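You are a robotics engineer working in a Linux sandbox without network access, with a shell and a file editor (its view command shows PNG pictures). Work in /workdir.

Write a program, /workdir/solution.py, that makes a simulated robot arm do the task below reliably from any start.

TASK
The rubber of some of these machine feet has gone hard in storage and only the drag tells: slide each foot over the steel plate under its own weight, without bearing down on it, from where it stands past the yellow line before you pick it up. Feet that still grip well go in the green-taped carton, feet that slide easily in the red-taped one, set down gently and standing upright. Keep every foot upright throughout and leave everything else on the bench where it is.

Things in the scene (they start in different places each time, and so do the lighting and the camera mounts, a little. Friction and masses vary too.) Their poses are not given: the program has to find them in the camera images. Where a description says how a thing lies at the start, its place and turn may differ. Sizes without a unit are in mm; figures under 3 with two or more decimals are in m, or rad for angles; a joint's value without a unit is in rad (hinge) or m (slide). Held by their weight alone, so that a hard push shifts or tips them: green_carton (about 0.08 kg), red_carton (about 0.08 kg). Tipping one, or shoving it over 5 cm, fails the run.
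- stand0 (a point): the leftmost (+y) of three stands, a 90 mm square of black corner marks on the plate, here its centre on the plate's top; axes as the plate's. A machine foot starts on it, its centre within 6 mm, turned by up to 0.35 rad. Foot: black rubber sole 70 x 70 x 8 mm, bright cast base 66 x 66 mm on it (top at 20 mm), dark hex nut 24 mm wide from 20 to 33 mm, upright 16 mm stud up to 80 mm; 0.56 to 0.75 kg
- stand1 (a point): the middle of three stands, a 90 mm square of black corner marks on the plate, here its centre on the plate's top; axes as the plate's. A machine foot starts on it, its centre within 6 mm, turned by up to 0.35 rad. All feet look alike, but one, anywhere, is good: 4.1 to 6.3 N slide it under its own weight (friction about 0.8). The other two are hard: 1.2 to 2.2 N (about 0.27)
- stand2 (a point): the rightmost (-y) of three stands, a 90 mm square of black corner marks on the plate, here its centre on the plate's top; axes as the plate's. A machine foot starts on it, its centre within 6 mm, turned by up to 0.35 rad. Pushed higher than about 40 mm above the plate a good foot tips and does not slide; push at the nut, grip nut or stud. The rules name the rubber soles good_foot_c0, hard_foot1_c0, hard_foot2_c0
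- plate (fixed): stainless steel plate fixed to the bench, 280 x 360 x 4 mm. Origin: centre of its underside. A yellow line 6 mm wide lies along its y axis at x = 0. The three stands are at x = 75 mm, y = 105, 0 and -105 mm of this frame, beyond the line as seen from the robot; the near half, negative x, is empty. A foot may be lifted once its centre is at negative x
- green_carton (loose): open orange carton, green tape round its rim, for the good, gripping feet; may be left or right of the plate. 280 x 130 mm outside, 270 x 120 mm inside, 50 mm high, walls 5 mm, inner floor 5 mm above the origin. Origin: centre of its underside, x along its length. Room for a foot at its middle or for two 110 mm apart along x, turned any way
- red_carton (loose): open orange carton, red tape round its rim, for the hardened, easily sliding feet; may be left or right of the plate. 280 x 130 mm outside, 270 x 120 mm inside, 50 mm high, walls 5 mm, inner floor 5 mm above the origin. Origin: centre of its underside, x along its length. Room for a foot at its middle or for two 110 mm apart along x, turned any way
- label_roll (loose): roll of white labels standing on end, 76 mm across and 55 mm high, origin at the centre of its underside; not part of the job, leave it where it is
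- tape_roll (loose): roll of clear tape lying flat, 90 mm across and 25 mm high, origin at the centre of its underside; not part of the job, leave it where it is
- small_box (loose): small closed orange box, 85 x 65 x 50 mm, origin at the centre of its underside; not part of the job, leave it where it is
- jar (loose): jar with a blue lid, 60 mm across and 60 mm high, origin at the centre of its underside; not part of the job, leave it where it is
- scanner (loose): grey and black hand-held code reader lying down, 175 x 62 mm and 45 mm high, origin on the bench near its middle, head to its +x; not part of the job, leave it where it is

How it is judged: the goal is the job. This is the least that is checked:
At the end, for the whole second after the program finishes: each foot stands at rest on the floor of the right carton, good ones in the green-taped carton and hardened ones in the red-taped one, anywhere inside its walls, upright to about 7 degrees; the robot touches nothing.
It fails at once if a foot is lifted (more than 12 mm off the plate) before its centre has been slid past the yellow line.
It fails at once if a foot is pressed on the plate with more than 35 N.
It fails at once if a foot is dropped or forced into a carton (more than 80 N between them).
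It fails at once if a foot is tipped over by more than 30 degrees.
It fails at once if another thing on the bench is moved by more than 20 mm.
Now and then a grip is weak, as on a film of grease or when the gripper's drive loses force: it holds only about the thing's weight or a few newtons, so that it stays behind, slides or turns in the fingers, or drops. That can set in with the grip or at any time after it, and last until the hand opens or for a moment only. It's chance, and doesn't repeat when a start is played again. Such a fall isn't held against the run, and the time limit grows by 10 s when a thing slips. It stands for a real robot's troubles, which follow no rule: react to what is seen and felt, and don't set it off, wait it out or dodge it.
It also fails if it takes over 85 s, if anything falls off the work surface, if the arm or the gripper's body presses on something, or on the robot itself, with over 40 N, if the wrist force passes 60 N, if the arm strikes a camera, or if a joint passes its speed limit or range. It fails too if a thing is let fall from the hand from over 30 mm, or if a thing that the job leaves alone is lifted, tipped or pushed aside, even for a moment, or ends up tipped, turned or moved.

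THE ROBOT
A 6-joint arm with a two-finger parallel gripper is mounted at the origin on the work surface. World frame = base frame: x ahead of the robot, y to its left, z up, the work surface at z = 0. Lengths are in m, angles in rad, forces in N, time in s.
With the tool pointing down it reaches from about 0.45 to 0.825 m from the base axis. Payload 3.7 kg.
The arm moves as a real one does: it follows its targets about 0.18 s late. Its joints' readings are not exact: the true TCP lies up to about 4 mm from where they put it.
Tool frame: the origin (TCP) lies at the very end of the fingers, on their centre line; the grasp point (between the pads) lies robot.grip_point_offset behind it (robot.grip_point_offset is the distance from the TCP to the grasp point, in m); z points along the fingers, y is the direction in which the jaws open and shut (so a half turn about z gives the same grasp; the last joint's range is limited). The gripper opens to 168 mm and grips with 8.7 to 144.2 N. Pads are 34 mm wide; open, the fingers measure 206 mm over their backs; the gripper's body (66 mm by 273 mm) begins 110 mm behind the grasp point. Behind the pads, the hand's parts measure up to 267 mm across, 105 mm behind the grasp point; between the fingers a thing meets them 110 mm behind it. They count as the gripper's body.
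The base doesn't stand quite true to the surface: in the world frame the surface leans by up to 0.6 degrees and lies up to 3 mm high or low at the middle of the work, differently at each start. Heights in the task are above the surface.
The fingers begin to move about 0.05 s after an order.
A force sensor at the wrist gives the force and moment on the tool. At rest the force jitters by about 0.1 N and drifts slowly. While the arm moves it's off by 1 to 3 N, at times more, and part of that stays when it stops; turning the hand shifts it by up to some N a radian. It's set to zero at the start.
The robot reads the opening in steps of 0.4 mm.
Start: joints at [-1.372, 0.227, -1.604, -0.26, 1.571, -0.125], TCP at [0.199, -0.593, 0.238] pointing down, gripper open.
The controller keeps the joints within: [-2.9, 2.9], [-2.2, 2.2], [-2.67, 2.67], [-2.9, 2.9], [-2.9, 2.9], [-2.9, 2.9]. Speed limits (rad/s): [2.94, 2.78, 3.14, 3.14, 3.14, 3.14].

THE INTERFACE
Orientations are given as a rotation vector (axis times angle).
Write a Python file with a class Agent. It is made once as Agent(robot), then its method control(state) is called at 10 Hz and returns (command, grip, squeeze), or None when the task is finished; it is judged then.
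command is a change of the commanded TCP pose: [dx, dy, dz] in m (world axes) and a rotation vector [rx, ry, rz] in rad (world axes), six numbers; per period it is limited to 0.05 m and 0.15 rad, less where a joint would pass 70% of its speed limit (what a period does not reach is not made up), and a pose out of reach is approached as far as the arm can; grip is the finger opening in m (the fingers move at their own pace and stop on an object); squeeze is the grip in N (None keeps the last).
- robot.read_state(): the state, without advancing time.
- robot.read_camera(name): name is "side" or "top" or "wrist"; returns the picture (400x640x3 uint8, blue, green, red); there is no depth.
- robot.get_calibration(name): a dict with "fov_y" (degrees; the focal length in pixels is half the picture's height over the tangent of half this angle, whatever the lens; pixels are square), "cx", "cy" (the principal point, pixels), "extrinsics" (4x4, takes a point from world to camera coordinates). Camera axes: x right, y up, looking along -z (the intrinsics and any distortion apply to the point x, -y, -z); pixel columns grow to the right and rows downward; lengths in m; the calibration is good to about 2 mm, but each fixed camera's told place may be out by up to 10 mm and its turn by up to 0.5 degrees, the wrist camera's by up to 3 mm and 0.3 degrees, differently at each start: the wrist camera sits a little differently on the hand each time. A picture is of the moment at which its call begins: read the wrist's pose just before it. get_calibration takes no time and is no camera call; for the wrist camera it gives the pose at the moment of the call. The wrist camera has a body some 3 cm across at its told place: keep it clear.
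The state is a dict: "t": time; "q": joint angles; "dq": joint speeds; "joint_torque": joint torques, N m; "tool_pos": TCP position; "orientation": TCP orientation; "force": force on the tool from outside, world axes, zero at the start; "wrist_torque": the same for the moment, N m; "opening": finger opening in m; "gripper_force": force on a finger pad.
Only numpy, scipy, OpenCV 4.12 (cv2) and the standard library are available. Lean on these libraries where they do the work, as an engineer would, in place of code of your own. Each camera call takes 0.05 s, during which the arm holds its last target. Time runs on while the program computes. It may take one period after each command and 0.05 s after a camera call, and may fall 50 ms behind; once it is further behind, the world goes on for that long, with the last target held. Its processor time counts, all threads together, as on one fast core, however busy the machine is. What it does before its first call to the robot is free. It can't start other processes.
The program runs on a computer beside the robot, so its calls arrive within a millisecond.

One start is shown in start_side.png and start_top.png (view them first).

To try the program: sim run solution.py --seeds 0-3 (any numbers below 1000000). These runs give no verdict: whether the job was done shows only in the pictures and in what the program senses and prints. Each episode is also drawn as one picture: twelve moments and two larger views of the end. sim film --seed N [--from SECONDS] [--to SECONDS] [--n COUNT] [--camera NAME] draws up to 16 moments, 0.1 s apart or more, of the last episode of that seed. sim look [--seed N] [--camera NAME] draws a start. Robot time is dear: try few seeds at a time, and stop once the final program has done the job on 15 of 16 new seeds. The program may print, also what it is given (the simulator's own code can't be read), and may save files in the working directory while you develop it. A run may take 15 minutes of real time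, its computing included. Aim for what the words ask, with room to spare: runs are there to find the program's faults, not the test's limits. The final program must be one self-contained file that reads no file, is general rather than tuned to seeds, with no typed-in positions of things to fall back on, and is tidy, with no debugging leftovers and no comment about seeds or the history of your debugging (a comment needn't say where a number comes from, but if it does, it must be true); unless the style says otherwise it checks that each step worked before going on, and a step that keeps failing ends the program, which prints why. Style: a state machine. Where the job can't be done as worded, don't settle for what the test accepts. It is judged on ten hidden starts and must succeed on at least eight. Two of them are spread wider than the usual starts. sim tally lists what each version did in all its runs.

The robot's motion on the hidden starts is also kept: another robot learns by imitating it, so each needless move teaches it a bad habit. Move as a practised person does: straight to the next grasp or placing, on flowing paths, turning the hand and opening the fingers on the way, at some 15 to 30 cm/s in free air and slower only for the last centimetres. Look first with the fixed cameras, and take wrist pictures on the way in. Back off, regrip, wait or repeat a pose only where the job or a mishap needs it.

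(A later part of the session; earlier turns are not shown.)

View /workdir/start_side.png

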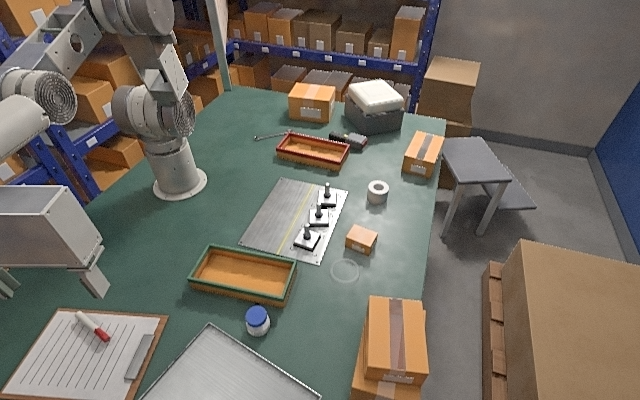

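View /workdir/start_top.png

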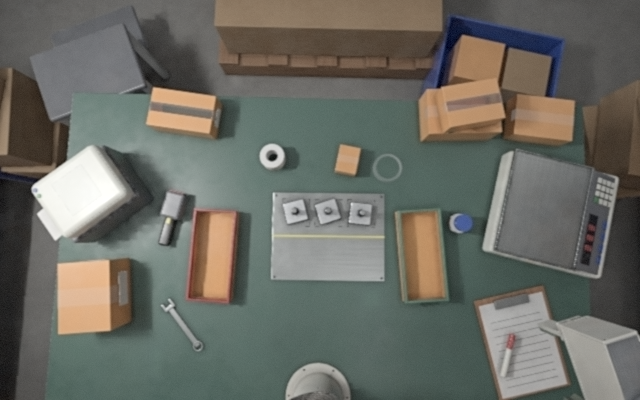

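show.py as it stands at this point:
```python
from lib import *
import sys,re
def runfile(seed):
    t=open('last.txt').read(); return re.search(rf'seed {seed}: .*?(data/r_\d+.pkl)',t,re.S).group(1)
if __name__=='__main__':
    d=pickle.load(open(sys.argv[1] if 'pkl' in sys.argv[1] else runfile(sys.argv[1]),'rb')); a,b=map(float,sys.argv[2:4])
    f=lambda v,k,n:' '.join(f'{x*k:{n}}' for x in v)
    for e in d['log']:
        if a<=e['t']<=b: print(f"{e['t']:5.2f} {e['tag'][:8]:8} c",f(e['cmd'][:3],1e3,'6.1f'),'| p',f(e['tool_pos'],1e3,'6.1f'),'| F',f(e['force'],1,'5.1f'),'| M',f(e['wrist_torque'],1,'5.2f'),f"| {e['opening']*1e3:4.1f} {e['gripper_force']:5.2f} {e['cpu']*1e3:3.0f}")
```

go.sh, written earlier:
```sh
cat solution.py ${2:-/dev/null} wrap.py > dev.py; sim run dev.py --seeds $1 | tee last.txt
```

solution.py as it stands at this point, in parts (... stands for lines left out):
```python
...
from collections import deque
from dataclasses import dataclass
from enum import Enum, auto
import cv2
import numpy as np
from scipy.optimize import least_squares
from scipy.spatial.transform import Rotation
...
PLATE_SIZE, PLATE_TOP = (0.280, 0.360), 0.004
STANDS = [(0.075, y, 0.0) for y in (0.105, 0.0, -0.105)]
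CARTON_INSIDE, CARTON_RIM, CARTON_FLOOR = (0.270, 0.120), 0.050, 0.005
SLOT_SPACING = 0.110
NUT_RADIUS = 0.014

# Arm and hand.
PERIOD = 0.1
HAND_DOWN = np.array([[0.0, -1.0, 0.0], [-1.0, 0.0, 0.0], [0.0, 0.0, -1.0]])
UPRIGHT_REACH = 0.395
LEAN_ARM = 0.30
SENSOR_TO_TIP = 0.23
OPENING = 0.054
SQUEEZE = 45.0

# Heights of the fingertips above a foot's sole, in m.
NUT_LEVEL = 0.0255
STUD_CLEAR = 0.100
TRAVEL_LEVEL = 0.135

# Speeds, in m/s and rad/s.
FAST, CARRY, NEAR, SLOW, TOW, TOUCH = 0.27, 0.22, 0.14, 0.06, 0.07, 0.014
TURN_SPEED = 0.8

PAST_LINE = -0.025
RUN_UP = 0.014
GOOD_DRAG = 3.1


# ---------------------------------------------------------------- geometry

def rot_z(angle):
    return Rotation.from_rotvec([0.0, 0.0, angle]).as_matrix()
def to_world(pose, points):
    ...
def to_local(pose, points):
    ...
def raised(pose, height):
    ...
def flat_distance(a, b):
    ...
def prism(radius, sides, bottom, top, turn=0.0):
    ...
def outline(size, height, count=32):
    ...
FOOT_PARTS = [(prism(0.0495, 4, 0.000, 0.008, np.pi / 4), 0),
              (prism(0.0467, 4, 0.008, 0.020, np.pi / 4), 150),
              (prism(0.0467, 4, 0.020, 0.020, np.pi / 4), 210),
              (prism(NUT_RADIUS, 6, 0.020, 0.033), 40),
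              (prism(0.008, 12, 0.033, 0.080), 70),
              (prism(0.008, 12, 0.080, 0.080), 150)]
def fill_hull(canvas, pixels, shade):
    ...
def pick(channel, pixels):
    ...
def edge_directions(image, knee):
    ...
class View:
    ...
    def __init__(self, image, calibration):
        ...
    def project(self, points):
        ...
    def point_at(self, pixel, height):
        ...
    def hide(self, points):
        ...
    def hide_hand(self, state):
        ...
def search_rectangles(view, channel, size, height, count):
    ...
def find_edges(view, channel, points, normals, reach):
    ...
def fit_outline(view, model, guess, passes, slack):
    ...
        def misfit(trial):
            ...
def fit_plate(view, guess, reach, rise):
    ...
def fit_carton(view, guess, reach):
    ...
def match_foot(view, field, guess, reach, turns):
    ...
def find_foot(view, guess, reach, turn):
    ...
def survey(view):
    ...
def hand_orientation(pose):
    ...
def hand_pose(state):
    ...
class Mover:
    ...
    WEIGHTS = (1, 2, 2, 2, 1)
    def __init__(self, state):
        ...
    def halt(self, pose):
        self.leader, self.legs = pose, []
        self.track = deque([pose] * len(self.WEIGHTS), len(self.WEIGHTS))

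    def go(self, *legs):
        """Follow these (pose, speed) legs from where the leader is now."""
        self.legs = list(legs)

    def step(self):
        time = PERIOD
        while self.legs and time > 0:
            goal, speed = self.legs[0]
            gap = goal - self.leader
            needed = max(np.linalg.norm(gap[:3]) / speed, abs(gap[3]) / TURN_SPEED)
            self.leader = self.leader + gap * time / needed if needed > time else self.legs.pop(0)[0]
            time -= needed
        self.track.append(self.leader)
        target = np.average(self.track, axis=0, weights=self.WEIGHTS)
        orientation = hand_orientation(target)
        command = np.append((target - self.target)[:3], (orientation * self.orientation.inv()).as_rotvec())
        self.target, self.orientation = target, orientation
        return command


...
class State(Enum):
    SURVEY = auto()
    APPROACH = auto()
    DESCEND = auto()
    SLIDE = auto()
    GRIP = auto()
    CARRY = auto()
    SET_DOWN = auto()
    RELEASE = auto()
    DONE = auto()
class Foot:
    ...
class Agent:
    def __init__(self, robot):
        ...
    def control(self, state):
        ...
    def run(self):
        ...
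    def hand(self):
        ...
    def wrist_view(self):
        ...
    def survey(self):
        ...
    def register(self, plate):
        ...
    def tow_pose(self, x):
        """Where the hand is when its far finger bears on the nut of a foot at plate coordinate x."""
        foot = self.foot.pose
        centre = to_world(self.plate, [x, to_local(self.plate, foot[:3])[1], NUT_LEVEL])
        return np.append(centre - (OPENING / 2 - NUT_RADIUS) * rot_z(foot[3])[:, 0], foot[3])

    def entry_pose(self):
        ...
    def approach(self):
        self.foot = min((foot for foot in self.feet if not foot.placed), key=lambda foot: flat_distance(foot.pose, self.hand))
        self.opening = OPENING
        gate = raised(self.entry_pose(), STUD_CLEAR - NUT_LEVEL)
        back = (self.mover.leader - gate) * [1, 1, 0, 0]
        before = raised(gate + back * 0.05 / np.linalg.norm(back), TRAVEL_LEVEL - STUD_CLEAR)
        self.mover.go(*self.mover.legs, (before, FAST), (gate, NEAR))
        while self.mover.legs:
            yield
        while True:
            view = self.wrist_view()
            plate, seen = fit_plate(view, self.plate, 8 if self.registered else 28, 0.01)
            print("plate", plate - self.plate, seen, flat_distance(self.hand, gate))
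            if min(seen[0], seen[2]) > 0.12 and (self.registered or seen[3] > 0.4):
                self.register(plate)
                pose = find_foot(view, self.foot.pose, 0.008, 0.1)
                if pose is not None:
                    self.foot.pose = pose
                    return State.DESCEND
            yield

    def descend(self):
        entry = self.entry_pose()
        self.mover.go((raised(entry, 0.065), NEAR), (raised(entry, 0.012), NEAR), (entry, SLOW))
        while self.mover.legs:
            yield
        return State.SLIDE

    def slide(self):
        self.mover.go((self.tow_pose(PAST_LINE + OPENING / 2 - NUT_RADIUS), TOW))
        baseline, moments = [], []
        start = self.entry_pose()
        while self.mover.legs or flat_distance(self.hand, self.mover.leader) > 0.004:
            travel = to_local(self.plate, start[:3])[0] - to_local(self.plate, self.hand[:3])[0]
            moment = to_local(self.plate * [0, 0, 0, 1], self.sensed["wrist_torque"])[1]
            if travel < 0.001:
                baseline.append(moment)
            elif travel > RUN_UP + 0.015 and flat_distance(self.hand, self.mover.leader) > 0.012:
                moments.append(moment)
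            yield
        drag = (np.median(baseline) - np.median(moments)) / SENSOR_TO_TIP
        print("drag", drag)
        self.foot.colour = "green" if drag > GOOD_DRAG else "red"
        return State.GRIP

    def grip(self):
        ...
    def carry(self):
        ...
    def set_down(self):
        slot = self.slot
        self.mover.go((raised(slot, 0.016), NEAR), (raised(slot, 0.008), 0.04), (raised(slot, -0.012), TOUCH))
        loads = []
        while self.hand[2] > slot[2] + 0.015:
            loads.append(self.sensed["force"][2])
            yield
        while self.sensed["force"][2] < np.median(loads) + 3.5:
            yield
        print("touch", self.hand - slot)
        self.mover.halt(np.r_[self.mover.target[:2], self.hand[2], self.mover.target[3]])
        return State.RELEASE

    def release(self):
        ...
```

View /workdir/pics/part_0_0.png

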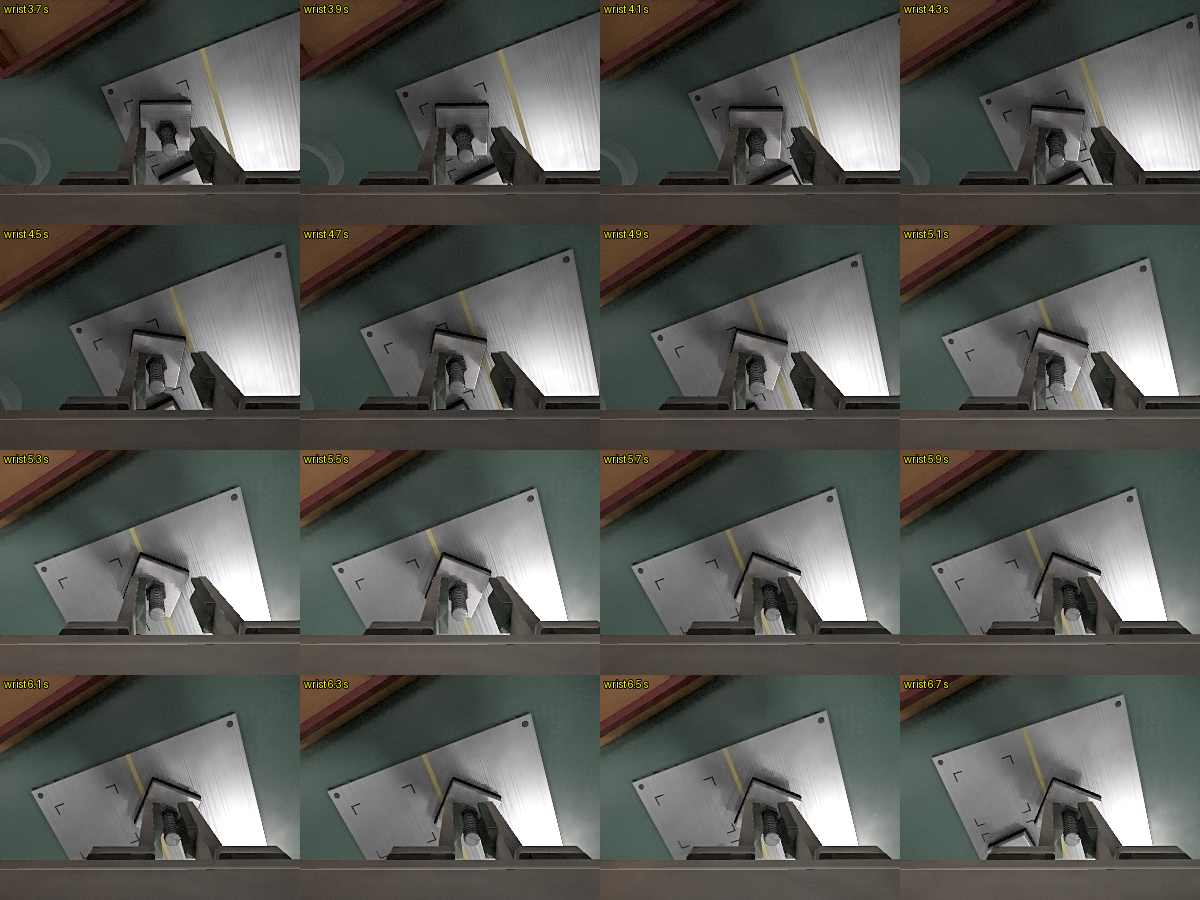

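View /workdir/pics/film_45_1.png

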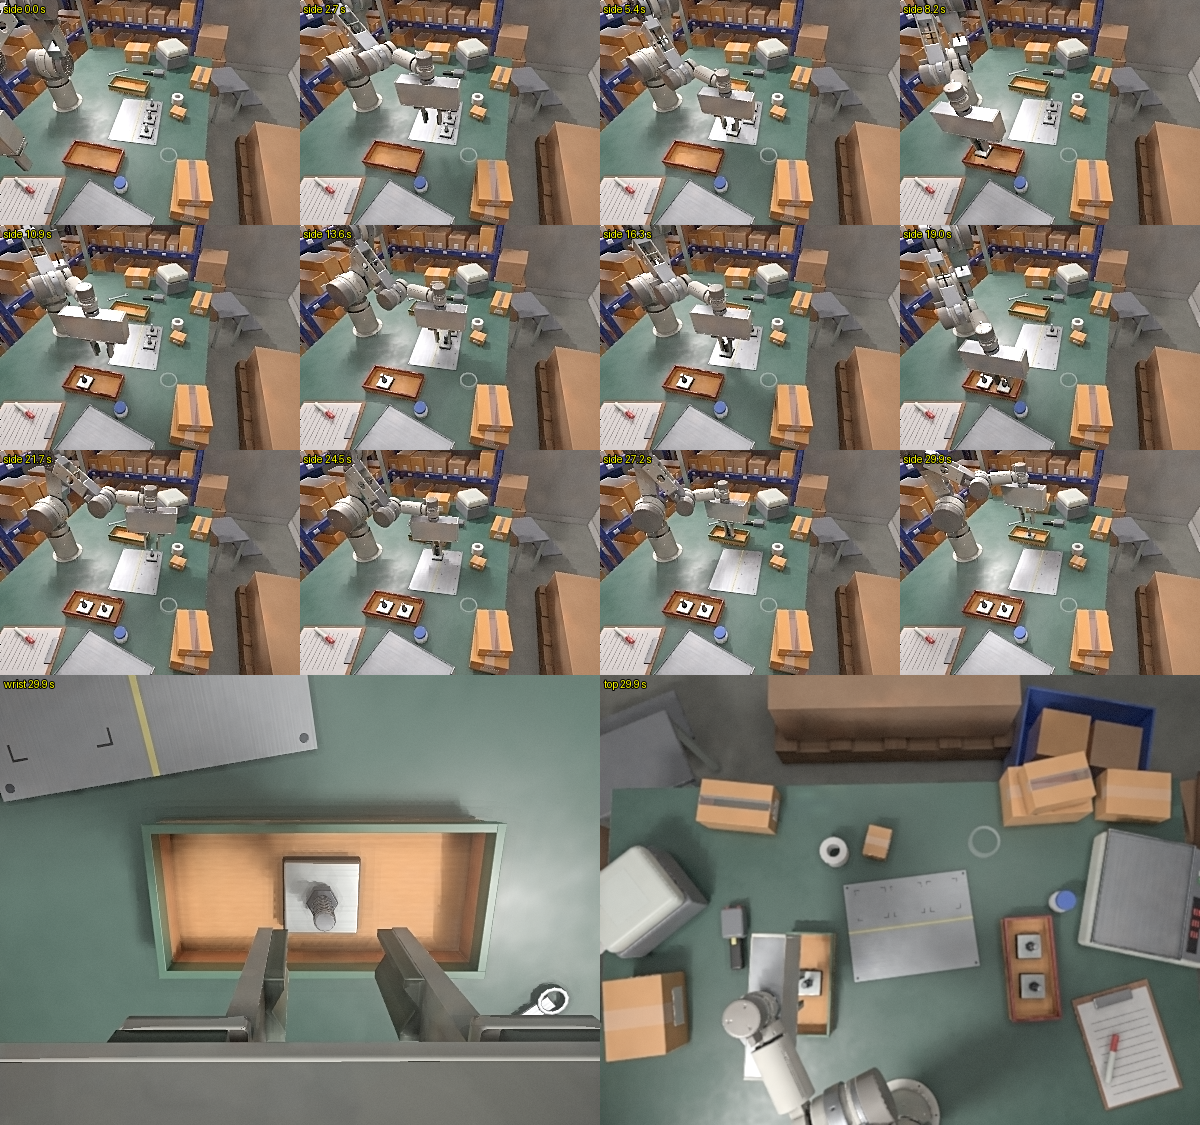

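```bash
cd /workdir; python3 - <<'E'
s=open('solution.py').read()
s=s.replace('''        return np.append(centre - (OPENING / 2 - NUT_RADIUS) * rot_z(foot[3])[:, 0], foot[3])''','''        return np.append(centre - (OPENING / 2 - NUT_RADIUS) * rot_z(self.plate[3])[:, 0], self.plate[3])''')
s=s.replace('''    def step(self):''','''    def shift(self, height):
        """Raise the whole path at once, without the running mean's delay."""
        self.leader = raised(self.leader, height)
        self.legs = [(raised(pose, height), speed) for pose, speed in self.legs]
        self.track.extend([raised(pose, height) for pose in self.track])

    def step(self):''')
s=s.replace('''                moments.append(moment)
''','''                moments.append(moment)
            if travel > RUN_UP:
                self.mover.shift(YIELD * np.clip(self.sensed["force"][2] - self.empty, -4, 4))
''')
s=s.replace('''        while self.mover.legs:
            yield
        while True:''','''        loads = []
        while self.mover.legs:
            loads.append(self.sensed["force"][2])
            yield
        self.empty = np.median(loads[-12:])
        print("empty", self.empty)
        while True:''')
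s=s.replace("GOOD_DRAG = 3.1","GOOD_DRAG = 2.4\nYIELD = 0.00003").replace("SENSOR_TO_TIP = 0.23","SENSOR_TO_TIP = 0.287")
open('solution.py','w').write(s)
E
echo "TOW=0.025" > x.py; sh go.sh 0-0 x.py | grep -vE "foot score|plate|carton"; python3 show.py 0 0 50 | grep -E "SLIDE|GRIP" | head -105; cp last.txt l1.txt;  sh go.sh 0-0 | grep -vE "foot score|plate|carton"; python3 show.py 0 0 50 | grep -E "SLIDE|GRIP"
```

```text
seed 0: ran (81.38 s, 0.23 s of it while the program computed)
  peaks (forces smoothed over 0.04 s; joint_speed as a share of its limit): {'wrist_N': 6.96, 'joint_speed': 0.25}
  printed:
    numpy/_core/fromnumeric.py:3860: RuntimeWarning: Mean of empty slice.
      return _methods._mean(a, axis=axis, dtype=dtype,
    numpy/_core/_methods.py:144: RuntimeWarning: invalid value encountered in scalar divide
      ret = ret.dtype.type(ret / rcount)
    data/r_14049753611.pkl
    [ 0.4297 -0.0372  0.0079 -0.1222] {'red': array([ 0.4835, -0.3598,  0.0039,  0.0116]), 'green': array([ 0.4563,  0.3239,  0.0039, -0.0934])}
    empty -0.26326915632426173
    drag nan
seed 0 drawn, picture: /workdir/pics/film_46_0.png
1 run
 3.33 SLIDE    c  486.4 -147.9   36.9 | p  487.6 -148.9   66.1 | F   1.1  -0.7  -0.7 | M  0.01  0.01  0.00 | 53.9  0.00   1
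 3.43 SLIDE    c  485.5 -147.8   32.4 | p  486.9 -148.6   53.8 | F   0.5  -0.2   0.1 | M -0.00 -0.00 -0.01 | 53.9  0.00   0
 3.53 SLIDE    c  484.0 -147.6   30.3 | p  486.2 -148.2   43.6 | F   1.5   0.0  -1.9 | M  0.01 -0.02 -0.01 | 53.9  0.00   0
 3.63 SLIDE    c  481.8 -147.3   29.6 | p  485.3 -147.8   36.6 | F   0.4  -0.6  -2.0 | M -0.00 -0.02  0.00 | 53.9  0.00   0
 3.73 SLIDE    c  479.3 -147.0   29.6 | p  484.5 -147.7   33.1 | F   1.0  -0.1  -0.9 | M  0.01 -0.04  0.00 | 53.9  0.00   1
 3.83 SLIDE    c  476.8 -146.8   29.6 | p  483.2 -147.8   31.8 | F   1.3  -0.6   0.5 | M -0.01 -0.03  0.01 | 53.9  0.00   0
 3.93 SLIDE    c  474.3 -146.5   29.6 | p  480.9 -147.6   30.9 | F   0.3   0.1  -0.8 | M -0.00  0.01  0.00 | 53.9  0.00   0
 4.03 SLIDE    c  471.9 -146.2   29.6 | p  478.5 -147.4   30.7 | F   0.5   0.2   0.1 | M  0.02 -0.00  0.01 | 53.9  0.00   0
 4.13 SLIDE    c  469.4 -145.9   29.6 | p  476.2 -147.2   30.8 | F   1.2  -1.4  -0.1 | M -0.00 -0.02  0.00 | 53.9  0.00   1
 4.23 SLIDE    c  466.9 -145.6   29.6 | p  473.7 -147.0   30.8 | F   1.2  -0.8   0.1 | M  0.01 -0.02  0.01 | 53.9  0.00   0
 4.33 SLIDE    c  464.4 -145.4   29.6 | p  471.2 -146.7   30.7 | F   0.5  -0.2  -0.5 | M  0.00  0.00  0.01 | 53.9  0.00   0
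 4.43 SLIDE    c  461.9 -145.1   29.5 | p  468.9 -146.4   30.7 | F   3.4  -0.3  -1.6 | M -0.07 -0.74  0.02 | 53.9  1.38   0
 4.53 SLIDE    c  459.4 -144.8   29.5 | p  466.4 -146.1   30.7 | F   4.1  -0.3  -1.1 | M -0.09 -0.83  0.00 | 53.9  1.51   0
 4.63 SLIDE    c  456.9 -144.5   29.5 | p  463.9 -145.9   30.7 | F   4.1  -0.4  -0.6 | M -0.08 -0.87  0.00 | 53.9  1.63   1
 4.73 SLIDE    c  454.5 -144.2   29.5 | p  461.4 -145.6   30.7 | F   4.6  -0.9   0.3 | M -0.09 -1.00  0.02 | 53.9  1.76   0
 4.83 SLIDE    c  452.0 -144.0   29.5 | p  459.0 -145.3   30.7 | F   4.7  -0.7   0.2 | M -0.10 -1.07  0.02 | 53.9  1.88   0
 4.93 SLIDE    c  449.5 -143.7   29.5 | p  456.5 -145.0   30.6 | F   5.2   0.0   0.7 | M -0.10 -1.13  0.02 | 54.2  1.98   0
 5.03 SLIDE    c  447.0 -143.4   29.6 | p  454.0 -144.7   30.6 | F   5.2  -0.9   1.0 | M -0.12 -1.19  0.02 | 54.2  2.07   0
 5.13 SLIDE    c  444.5 -143.1   29.6 | p  451.5 -144.4   30.6 | F   4.5  -1.1   0.8 | M -0.13 -1.23  0.02 | 54.2  2.14   0
 5.23 SLIDE    c  442.0 -142.8   29.7 | p  448.9 -144.2   30.6 | F   5.4  -1.2   1.7 | M -0.14 -1.27  0.01 | 54.2  2.19   0
 5.33 SLIDE    c  439.6 -142.6   29.7 | p  446.4 -143.9   30.6 | F   5.3  -0.6   1.1 | M -0.13 -1.28  0.02 | 54.2  2.22   0
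 5.43 SLIDE    c  437.1 -142.3   29.8 | p  443.9 -143.6   30.6 | F   5.3  -1.0   1.5 | M -0.15 -1.30  0.02 | 54.2  2.23   0
 5.53 SLIDE    c  434.6 -142.0   29.8 | p  441.4 -143.2   30.6 | F   5.5  -1.1   1.7 | M -0.15 -1.29  0.02 | 54.2  2.21   0
 5.63 SLIDE    c  432.1 -141.7   29.9 | p  438.8 -142.9   30.7 | F   4.7  -0.4   1.5 | M -0.13 -1.26  0.02 | 54.2  2.18   0
 5.73 SLIDE    c  429.6 -141.4   29.9 | p  436.3 -142.6   30.7 | F   5.8  -1.2   2.2 | M -0.15 -1.24  0.01 | 54.2  2.13   0
 5.83 SLIDE    c  427.1 -141.1   30.0 | p  433.8 -142.3   30.7 | F   5.2  -0.7   0.7 | M -0.12 -1.18  0.02 | 54.2  2.06   0
 5.93 SLIDE    c  424.7 -140.9   30.0 | p  431.2 -142.0   30.7 | F   5.4  -0.6   0.9 | M -0.12 -1.13  0.01 | 54.2  1.96   0
 6.03 SLIDE    c  422.2 -140.6   30.0 | p  428.7 -141.7   30.7 | F   4.7  -0.4   0.4 | M -0.11 -1.06  0.02 | 54.2  1.87   0
 6.13 SLIDE    c  419.7 -140.3   30.0 | p  426.2 -141.4   30.7 | F   4.1  -0.8  -0.2 | M -0.11 -1.01  0.02 | 53.9  1.78   0
 6.23 SLIDE    c  417.2 -140.0   30.0 | p  423.7 -141.2   30.8 | F   4.0  -1.1  -0.3 | M -0.10 -0.95  0.01 | 53.9  1.70   0
 6.33 SLIDE    c  414.7 -139.7   30.0 | p  421.2 -140.9   30.8 | F   3.9  -0.7  -0.2 | M -0.08 -0.90  0.02 | 53.9  1.62   0
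 6.43 SLIDE    c  412.2 -139.5   30.0 | p  418.8 -140.6   30.8 | F   3.7  -0.7  -0.9 | M -0.09 -0.87  0.02 | 53.9  1.56   0
 6.53 SLIDE    c  409.7 -139.2   30.0 | p  416.3 -140.3   30.8 | F   3.4  -1.1  -0.9 | M -0.07 -0.81  0.02 | 53.9  1.51   0
 6.63 SLIDE    c  407.3 -138.9   30.0 | p  413.8 -140.1   30.8 | F   3.6  -0.4  -1.1 | M -0.07 -0.80  0.02 | 53.9  1.46   1
 6.73 SLIDE    c  404.8 -138.6   29.9 | p  411.4 -139.8   30.8 | F   3.8  -0.7  -1.2 | M -0.07 -0.79  0.02 | 53.9  1.44   0
 6.83 SLIDE    c  402.3 -138.3   29.9 | p  408.9 -139.5   30.8 | F   3.7  -0.7  -1.3 | M -0.08 -0.78  0.01 | 53.9  1.43   0
 6.93 SLIDE    c  399.8 -138.1   29.9 | p  406.5 -139.3   30.8 | F   3.7  -0.3  -0.7 | M -0.08 -0.78  0.01 | 53.9  1.44   0
 7.03 SLIDE    c  397.3 -137.8   29.9 | p  404.0 -139.0   30.8 | F   4.1  -1.3  -1.4 | M -0.08 -0.79  0.01 | 53.9  1.46   0
 7.13 SLIDE    c  394.8 -137.5   29.8 | p  401.6 -138.7   30.8 | F   3.4  -0.2  -0.5 | M -0.06 -0.81  0.01 | 53.9  1.48   0
 7.23 SLIDE    c  392.4 -137.2   29.8 | p  399.1 -138.5   30.8 | F   4.1   0.2  -1.3 | M -0.06 -0.84  0.01 | 53.9  1.51   0
 7.33 SLIDE    c  389.9 -136.9   29.8 | p  396.6 -138.2   30.8 | F   4.1  -1.0  -1.1 | M -0.09 -0.84  0.00 | 53.9  1.55   0
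 7.43 SLIDE    c  387.6 -136.7   29.8 | p  394.2 -137.9   30.8 | F   4.1  -0.6  -0.8 | M -0.10 -0.89  0.02 | 53.9  1.59   0
 7.53 SLIDE    c  385.7 -136.5   29.8 | p  391.7 -137.7   30.8 | F   4.6  -0.1  -0.5 | M -0.08 -0.93  0.02 | 53.9  1.65   0
 7.63 SLIDE    c  384.5 -136.3   29.8 | p  389.3 -137.4   30.8 | F   4.2  -0.3  -0.6 | M -0.08 -0.93  0.02 | 53.9  1.68   1
 7.73 GRIP     c  383.9 -136.2   29.8 | p  387.3 -137.2   30.8 | F   4.2   0.1  -0.4 | M -0.08 -0.93  0.01 | 53.9  1.68   0
 7.83 GRIP     c  383.7 -136.2   29.8 | p  385.7 -137.0   30.8 | F   4.6  -0.3   0.0 | M -0.06 -0.99  0.02 | 50.5  1.69   0
 7.93 GRIP     c  383.7 -136.2   29.8 | p  384.8 -136.9   30.8 | F   4.8  -0.1   0.5 | M -0.07 -1.00  0.02 | 37.0  1.70   0
 8.03 GRIP     c  383.7 -136.2   29.8 | p  384.2 -136.9   30.8 | F  -0.3   0.1   5.4 | M  0.02 -0.19  0.01 | 22.4 46.08   0
 8.13 GRIP     c  383.7 -136.2   29.8 | p  384.2 -136.9   30.8 | F   5.5  -0.5   1.3 | M -0.09 -1.25  0.02 | 22.1 45.00   0
 8.23 GRIP     c  383.7 -136.2   29.8 | p  384.1 -136.8   30.8 | F   5.6  -0.8   2.0 | M -0.19 -1.27  0.02 | 22.1 40.53   0
seed 0: stopped at 9.02 s: the force at the wrist passed 60 N (9.02 s, 0.23 s of it while the program computed)
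  peaks (forces smoothed over 0.04 s; joint_speed as a share of its limit): {'wrist_N': 60.78, 'joint_speed': 0.25}
  printed:
    data/r_14088830121.pkl
    [ 0.4297 -0.0372  0.0079 -0.1222] {'red': array([ 0.4835, -0.3598,  0.0039,  0.0116]), 'green': array([ 0.4563,  0.3239,  0.0039, -0.0934])}
    empty -0.09366003155204387
    drag 5.075061214128001
seed 0 drawn, picture: /workdir/pics/film_47_0.png
1 run
Traceback (most recent call last):
  File "/workdir/show.py", line 6, in <module>
    d=pickle.load(open(sys.argv[1] if 'pkl' in sys.argv[1] else runfile(sys.argv[1]),'rb')); a,b=map(float,sys.argv[2:4])
                  ~~~~^^^^^^^^^^^^^^^^^^^^^^^^^^^^^^^^^^^^^^^^^^^^^^^^^^^^^^^^^^^^^^^^^^^^
FileNotFoundError: [Errno 2] No such file or directory: 'data/r_14088830121.pkl'
```

```bash
cd /workdir; python3 show.py data/r_14049753611.pkl 8 13.5; sim film --seed 0 --from 5.3 --to 9.0 --n 16 --camera wrist
```

View /workdir/pics/film_47_0.png

View /workdir/pics/film_46_0.png

```text
 8.03 GRIP     c  383.7 -136.2   29.8 | p  384.2 -136.9   30.8 | F  -0.3   0.1   5.4 | M  0.02 -0.19  0.01 | 22.4 46.08   0
 8.13 GRIP     c  383.7 -136.2   29.8 | p  384.2 -136.9   30.8 | F   5.5  -0.5   1.3 | M -0.09 -1.25  0.02 | 22.1 45.00   0
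 8.23 GRIP     c  383.7 -136.2   29.8 | p  384.1 -136.8   30.8 | F   5.6  -0.8   2.0 | M -0.19 -1.27  0.02 | 22.1 40.53   0
 8.33 CARRY    c  383.7 -136.2   31.5 | p  384.1 -136.8   30.8 | F   5.8  -1.0   2.3 | M -0.15 -1.31  0.03 | 22.1 38.43   0
 8.43 CARRY    c  383.7 -136.2   36.8 | p  384.0 -136.8   30.8 | F   4.2  -1.5  -0.2 | M -0.27 -0.95  0.01 | 22.1 38.40   0
 8.53 CARRY    c  383.6 -137.6   45.9 | p  382.9 -136.3   30.9 | F   2.8  -0.6  -4.3 | M -0.20 -0.47  0.00 | 22.1 38.40   0
 8.63 CARRY    c  383.1 -142.1   59.3 | p  381.2 -135.3   32.8 | F   1.8  -1.0  -6.0 | M  0.00 -0.34  0.00 | 21.7 38.35   0
 8.73 CARRY    c  383.1 -150.9   73.0 | p  381.0 -136.2   39.4 | F   2.5   1.7  -4.6 | M  0.30 -0.25 -0.01 | 15.3 38.38   0
 8.83 CARRY    c  384.1 -165.1   83.2 | p  381.0 -139.0   49.8 | F  -0.8   2.3  -5.6 | M  0.48  0.29 -0.01 | 15.3 38.40   0
 8.93 CARRY    c  386.4 -183.4   89.6 | p  382.1 -145.8   63.5 | F  -2.4   2.6  -3.4 | M  0.58  0.24 -0.00 | 15.3 38.38   0
 9.03 CARRY    c  390.1 -203.9   91.8 | p  384.1 -157.3   76.8 | F   0.1   1.6  -0.7 | M  0.62  0.12 -0.00 | 14.6 38.37   0
 9.13 CARRY    c  394.4 -225.5   91.9 | p  386.5 -172.7   86.5 | F   0.4   0.7   0.7 | M  0.18  0.09 -0.00 |  6.0  0.00   0
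 9.23 CARRY    c  398.8 -247.1   92.0 | p  389.8 -191.7   92.6 | F   0.2   0.7   0.3 | M  0.07  0.03  0.01 |  0.7  0.00   0
 9.33 CARRY    c  403.2 -268.6   92.1 | p  393.0 -211.9   94.2 | F   1.3  -0.1  -0.5 | M  0.05  0.01  0.01 |  0.4  0.00   1
 9.43 CARRY    c  407.5 -290.2   92.2 | p  396.4 -232.6   94.0 | F   0.4   1.0   1.0 | M  0.04  0.03 -0.01 |  0.4  0.00   0
 9.53 CARRY    c  411.9 -311.8   92.3 | p  400.3 -253.8   93.7 | F   1.0   0.1  -0.7 | M  0.01 -0.00 -0.01 |  0.4  0.00   0
 9.63 CARRY    c  415.9 -331.4   92.4 | p  404.6 -275.3   93.8 | F   1.9  -0.8   0.4 | M  0.01  0.01 -0.00 |  0.4  0.00   0
 9.73 SET_DOWN c  418.9 -346.5   90.7 | p  408.9 -296.8   94.0 | F   0.6  -0.3  -0.3 | M -0.01 -0.02 -0.00 |  0.4  0.00  12
 9.88 SET_DOWN c  420.9 -356.2   85.5 | p  413.7 -323.8   93.2 | F  -0.2  -1.3  -0.5 | M -0.07  0.01  0.00 |  0.4  0.00   0
 9.98 SET_DOWN c  421.7 -360.5   76.8 | p  416.5 -337.0   92.7 | F  -0.6   0.5  -0.2 | M -0.03 -0.03  0.00 |  0.4  0.00   0
10.08 SET_DOWN c  421.9 -361.3   65.5 | p  418.9 -348.5   89.9 | F   1.1  -0.2   0.9 | M -0.08 -0.03 -0.01 |  0.4  0.00   0
10.18 SET_DOWN c  421.9 -361.3   54.5 | p  420.4 -356.2   83.4 | F   0.4  -0.3   0.6 | M -0.11 -0.02 -0.01 |  0.4  0.00   0
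10.28 SET_DOWN c  421.9 -361.3   46.3 | p  421.1 -359.9   74.0 | F  -0.1  -0.8  -0.6 | M -0.02  0.01 -0.01 |  0.4  0.00   0
10.38 SET_DOWN c  421.9 -361.3   41.1 | p  421.8 -361.6   64.1 | F   0.6  -0.4  -0.5 | M -0.04 -0.01  0.01 |  0.4  0.00   0
10.48 SET_DOWN c  421.9 -361.3   38.2 | p  421.7 -361.6   54.2 | F   0.9  -0.1  -0.4 | M  0.02 -0.00 -0.00 |  0.4  0.00   0
10.58 SET_DOWN c  421.9 -361.3   36.3 | p  421.7 -361.5   46.7 | F   0.5  -0.2  -0.2 | M  0.02 -0.00  0.00 |  0.4  0.00   0
10.68 SET_DOWN c  421.9 -361.3   34.8 | p  421.7 -361.6   42.0 | F   1.1  -0.2   0.2 | M  0.01 -0.00 -0.01 |  0.4  0.00   1
10.78 SET_DOWN c  421.9 -361.3   33.4 | p  422.0 -361.9   39.4 | F  -0.1  -0.5   0.0 | M  0.02 -0.01  0.00 |  0.4  0.00   0
10.88 SET_DOWN c  421.9 -361.3   32.0 | p  422.1 -362.1   37.7 | F   0.4  -0.0   0.5 | M  0.01 -0.01  0.01 |  0.4  0.00   0
10.98 SET_DOWN c  421.9 -361.3   30.6 | p  422.2 -362.1   36.0 | F   0.9  -0.2  -0.3 | M  0.01 -0.01  0.00 |  0.4  0.00   0
11.08 SET_DOWN c  421.9 -361.3   29.2 | p  422.1 -362.1   34.4 | F   0.4  -0.5  -0.7 | M  0.01  0.00 -0.01 |  0.4  0.00   0
11.18 SET_DOWN c  421.9 -361.3   27.8 | p  422.0 -362.0   32.7 | F   0.1   0.0  -0.7 | M  0.01  0.00 -0.00 |  0.4  0.00   0
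11.28 SET_DOWN c  421.9 -361.3   26.4 | p  422.0 -361.9   31.2 | F  -0.0  -0.3  -0.3 | M  0.02  0.00 -0.02 |  0.4  0.00   0
11.38 SET_DOWN c  421.9 -361.3   25.0 | p  422.0 -361.9   29.7 | F   0.0  -0.2  -0.1 | M  0.02  0.01  0.00 |  0.4  0.00   0
11.48 SET_DOWN c  421.9 -361.3   23.6 | p  422.0 -361.9   28.3 | F   0.4  -0.0  -0.8 | M  0.00 -0.00 -0.00 |  0.4  0.00   0
11.58 SET_DOWN c  421.9 -361.3   22.2 | p  421.9 -361.9   26.8 | F   0.5   0.1  -0.2 | M  0.02 -0.01  0.00 |  0.4  0.00   0
11.68 SET_DOWN c  421.9 -361.3   20.8 | p  421.9 -361.9   25.4 | F   0.6  -0.4   0.5 | M  0.01 -0.01 -0.00 |  0.4  0.00   0
11.78 SET_DOWN c  421.9 -361.3   19.8 | p  421.9 -361.9   24.0 | F   1.0  -0.4   0.0 | M  0.02 -0.01  0.00 |  0.4  0.00   0
11.88 SET_DOWN c  421.9 -361.3   19.0 | p  421.9 -361.8   22.6 | F   0.6  -0.5  -0.4 | M -0.01 -0.02 -0.00 |  0.4  0.00   0
11.98 SET_DOWN c  421.9 -361.3   18.7 | p  421.9 -361.8   21.4 | F   1.0  -0.2  -0.1 | M  0.01 -0.00 -0.00 |  0.4  0.00   1
12.08 SET_DOWN c  421.9 -361.3   18.6 | p  421.9 -361.8   20.4 | F   0.7  -0.1  -0.2 | M  0.00 -0.02 -0.00 |  0.4  0.00   0
12.18 SET_DOWN c  421.9 -361.3   18.6 | p  421.9 -361.8   19.9 | F   0.6  -0.1  -0.3 | M  0.01 -0.00 -0.00 |  0.4  0.00   1
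12.28 SET_DOWN c  421.9 -361.3   18.6 | p  422.0 -361.8   19.6 | F   0.5   0.0  -0.3 | M  0.02 -0.01 -0.01 |  0.4  0.00   0
12.38 SET_DOWN c  421.9 -361.3   18.6 | p  422.0 -361.8   19.6 | F   0.3   0.3   0.0 | M  0.01 -0.01 -0.01 |  0.4  0.00   0
12.48 SET_DOWN c  421.9 -361.3   18.6 | p  422.0 -361.9   19.6 | F   0.5   0.1   0.1 | M  0.01 -0.00  0.01 |  0.4  0.00   0
12.58 SET_DOWN c  421.9 -361.3   18.6 | p  422.0 -361.9   19.6 | F   0.5   0.2  -0.1 | M  0.03 -0.00 -0.00 |  0.4  0.00   0
12.68 SET_DOWN c  421.9 -361.3   18.6 | p  422.0 -361.8   19.5 | F   0.5   0.1  -0.1 | M  0.02 -0.00  0.00 |  0.4  0.00   0
12.78 SET_DOWN c  421.9 -361.3   18.6 | p  422.0 -361.8   19.5 | F   0.5   0.2   0.0 | M  0.02 -0.01  0.00 |  0.4  0.00   0
12.88 SET_DOWN c  421.9 -361.3   18.6 | p  422.0 -361.8   19.5 | F   0.6   0.2   0.0 | M  0.02 -0.01  0.01 |  0.4  0.00   0
12.98 SET_DOWN c  421.9 -361.3   18.6 | p  422.0 -361.8   19.5 | F   0.5   0.2   0.1 | M  0.02 -0.01 -0.00 |  0.4  0.00   0
13.08 SET_DOWN c  421.9 -361.3   18.6 | p  422.0 -361.8   19.5 | F   0.6   0.1   0.1 | M  0.01 -0.01  0.01 |  0.4  0.00   0
13.18 SET_DOWN c  421.9 -361.3   18.6 | p  422.0 -361.8   19.5 | F   0.6   0.2  -0.1 | M  0.02 -0.01 -0.01 |  0.4  0.00   0
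13.28 SET_DOWN c  421.9 -361.3   18.6 | p  422.0 -361.8   19.5 | F   0.5  -0.0   0.0 | M  0.02 -0.01 -0.00 |  0.4  0.00   0
13.38 SET_DOWN c  421.9 -361.3   18.6 | p  422.0 -361.8   19.5 | F   0.6   0.2  -0.1 | M  0.02 -0.00  0.01 |  0.4  0.00   0
13.48 SET_DOWN c  421.9 -361.3   18.6 | p  422.0 -361.8   19.5 | F   0.5   0.2  -0.1 | M  0.02 -0.01  0.00 |  0.4  0.00   0
picture: /workdir/pics/part_1_0.png
```

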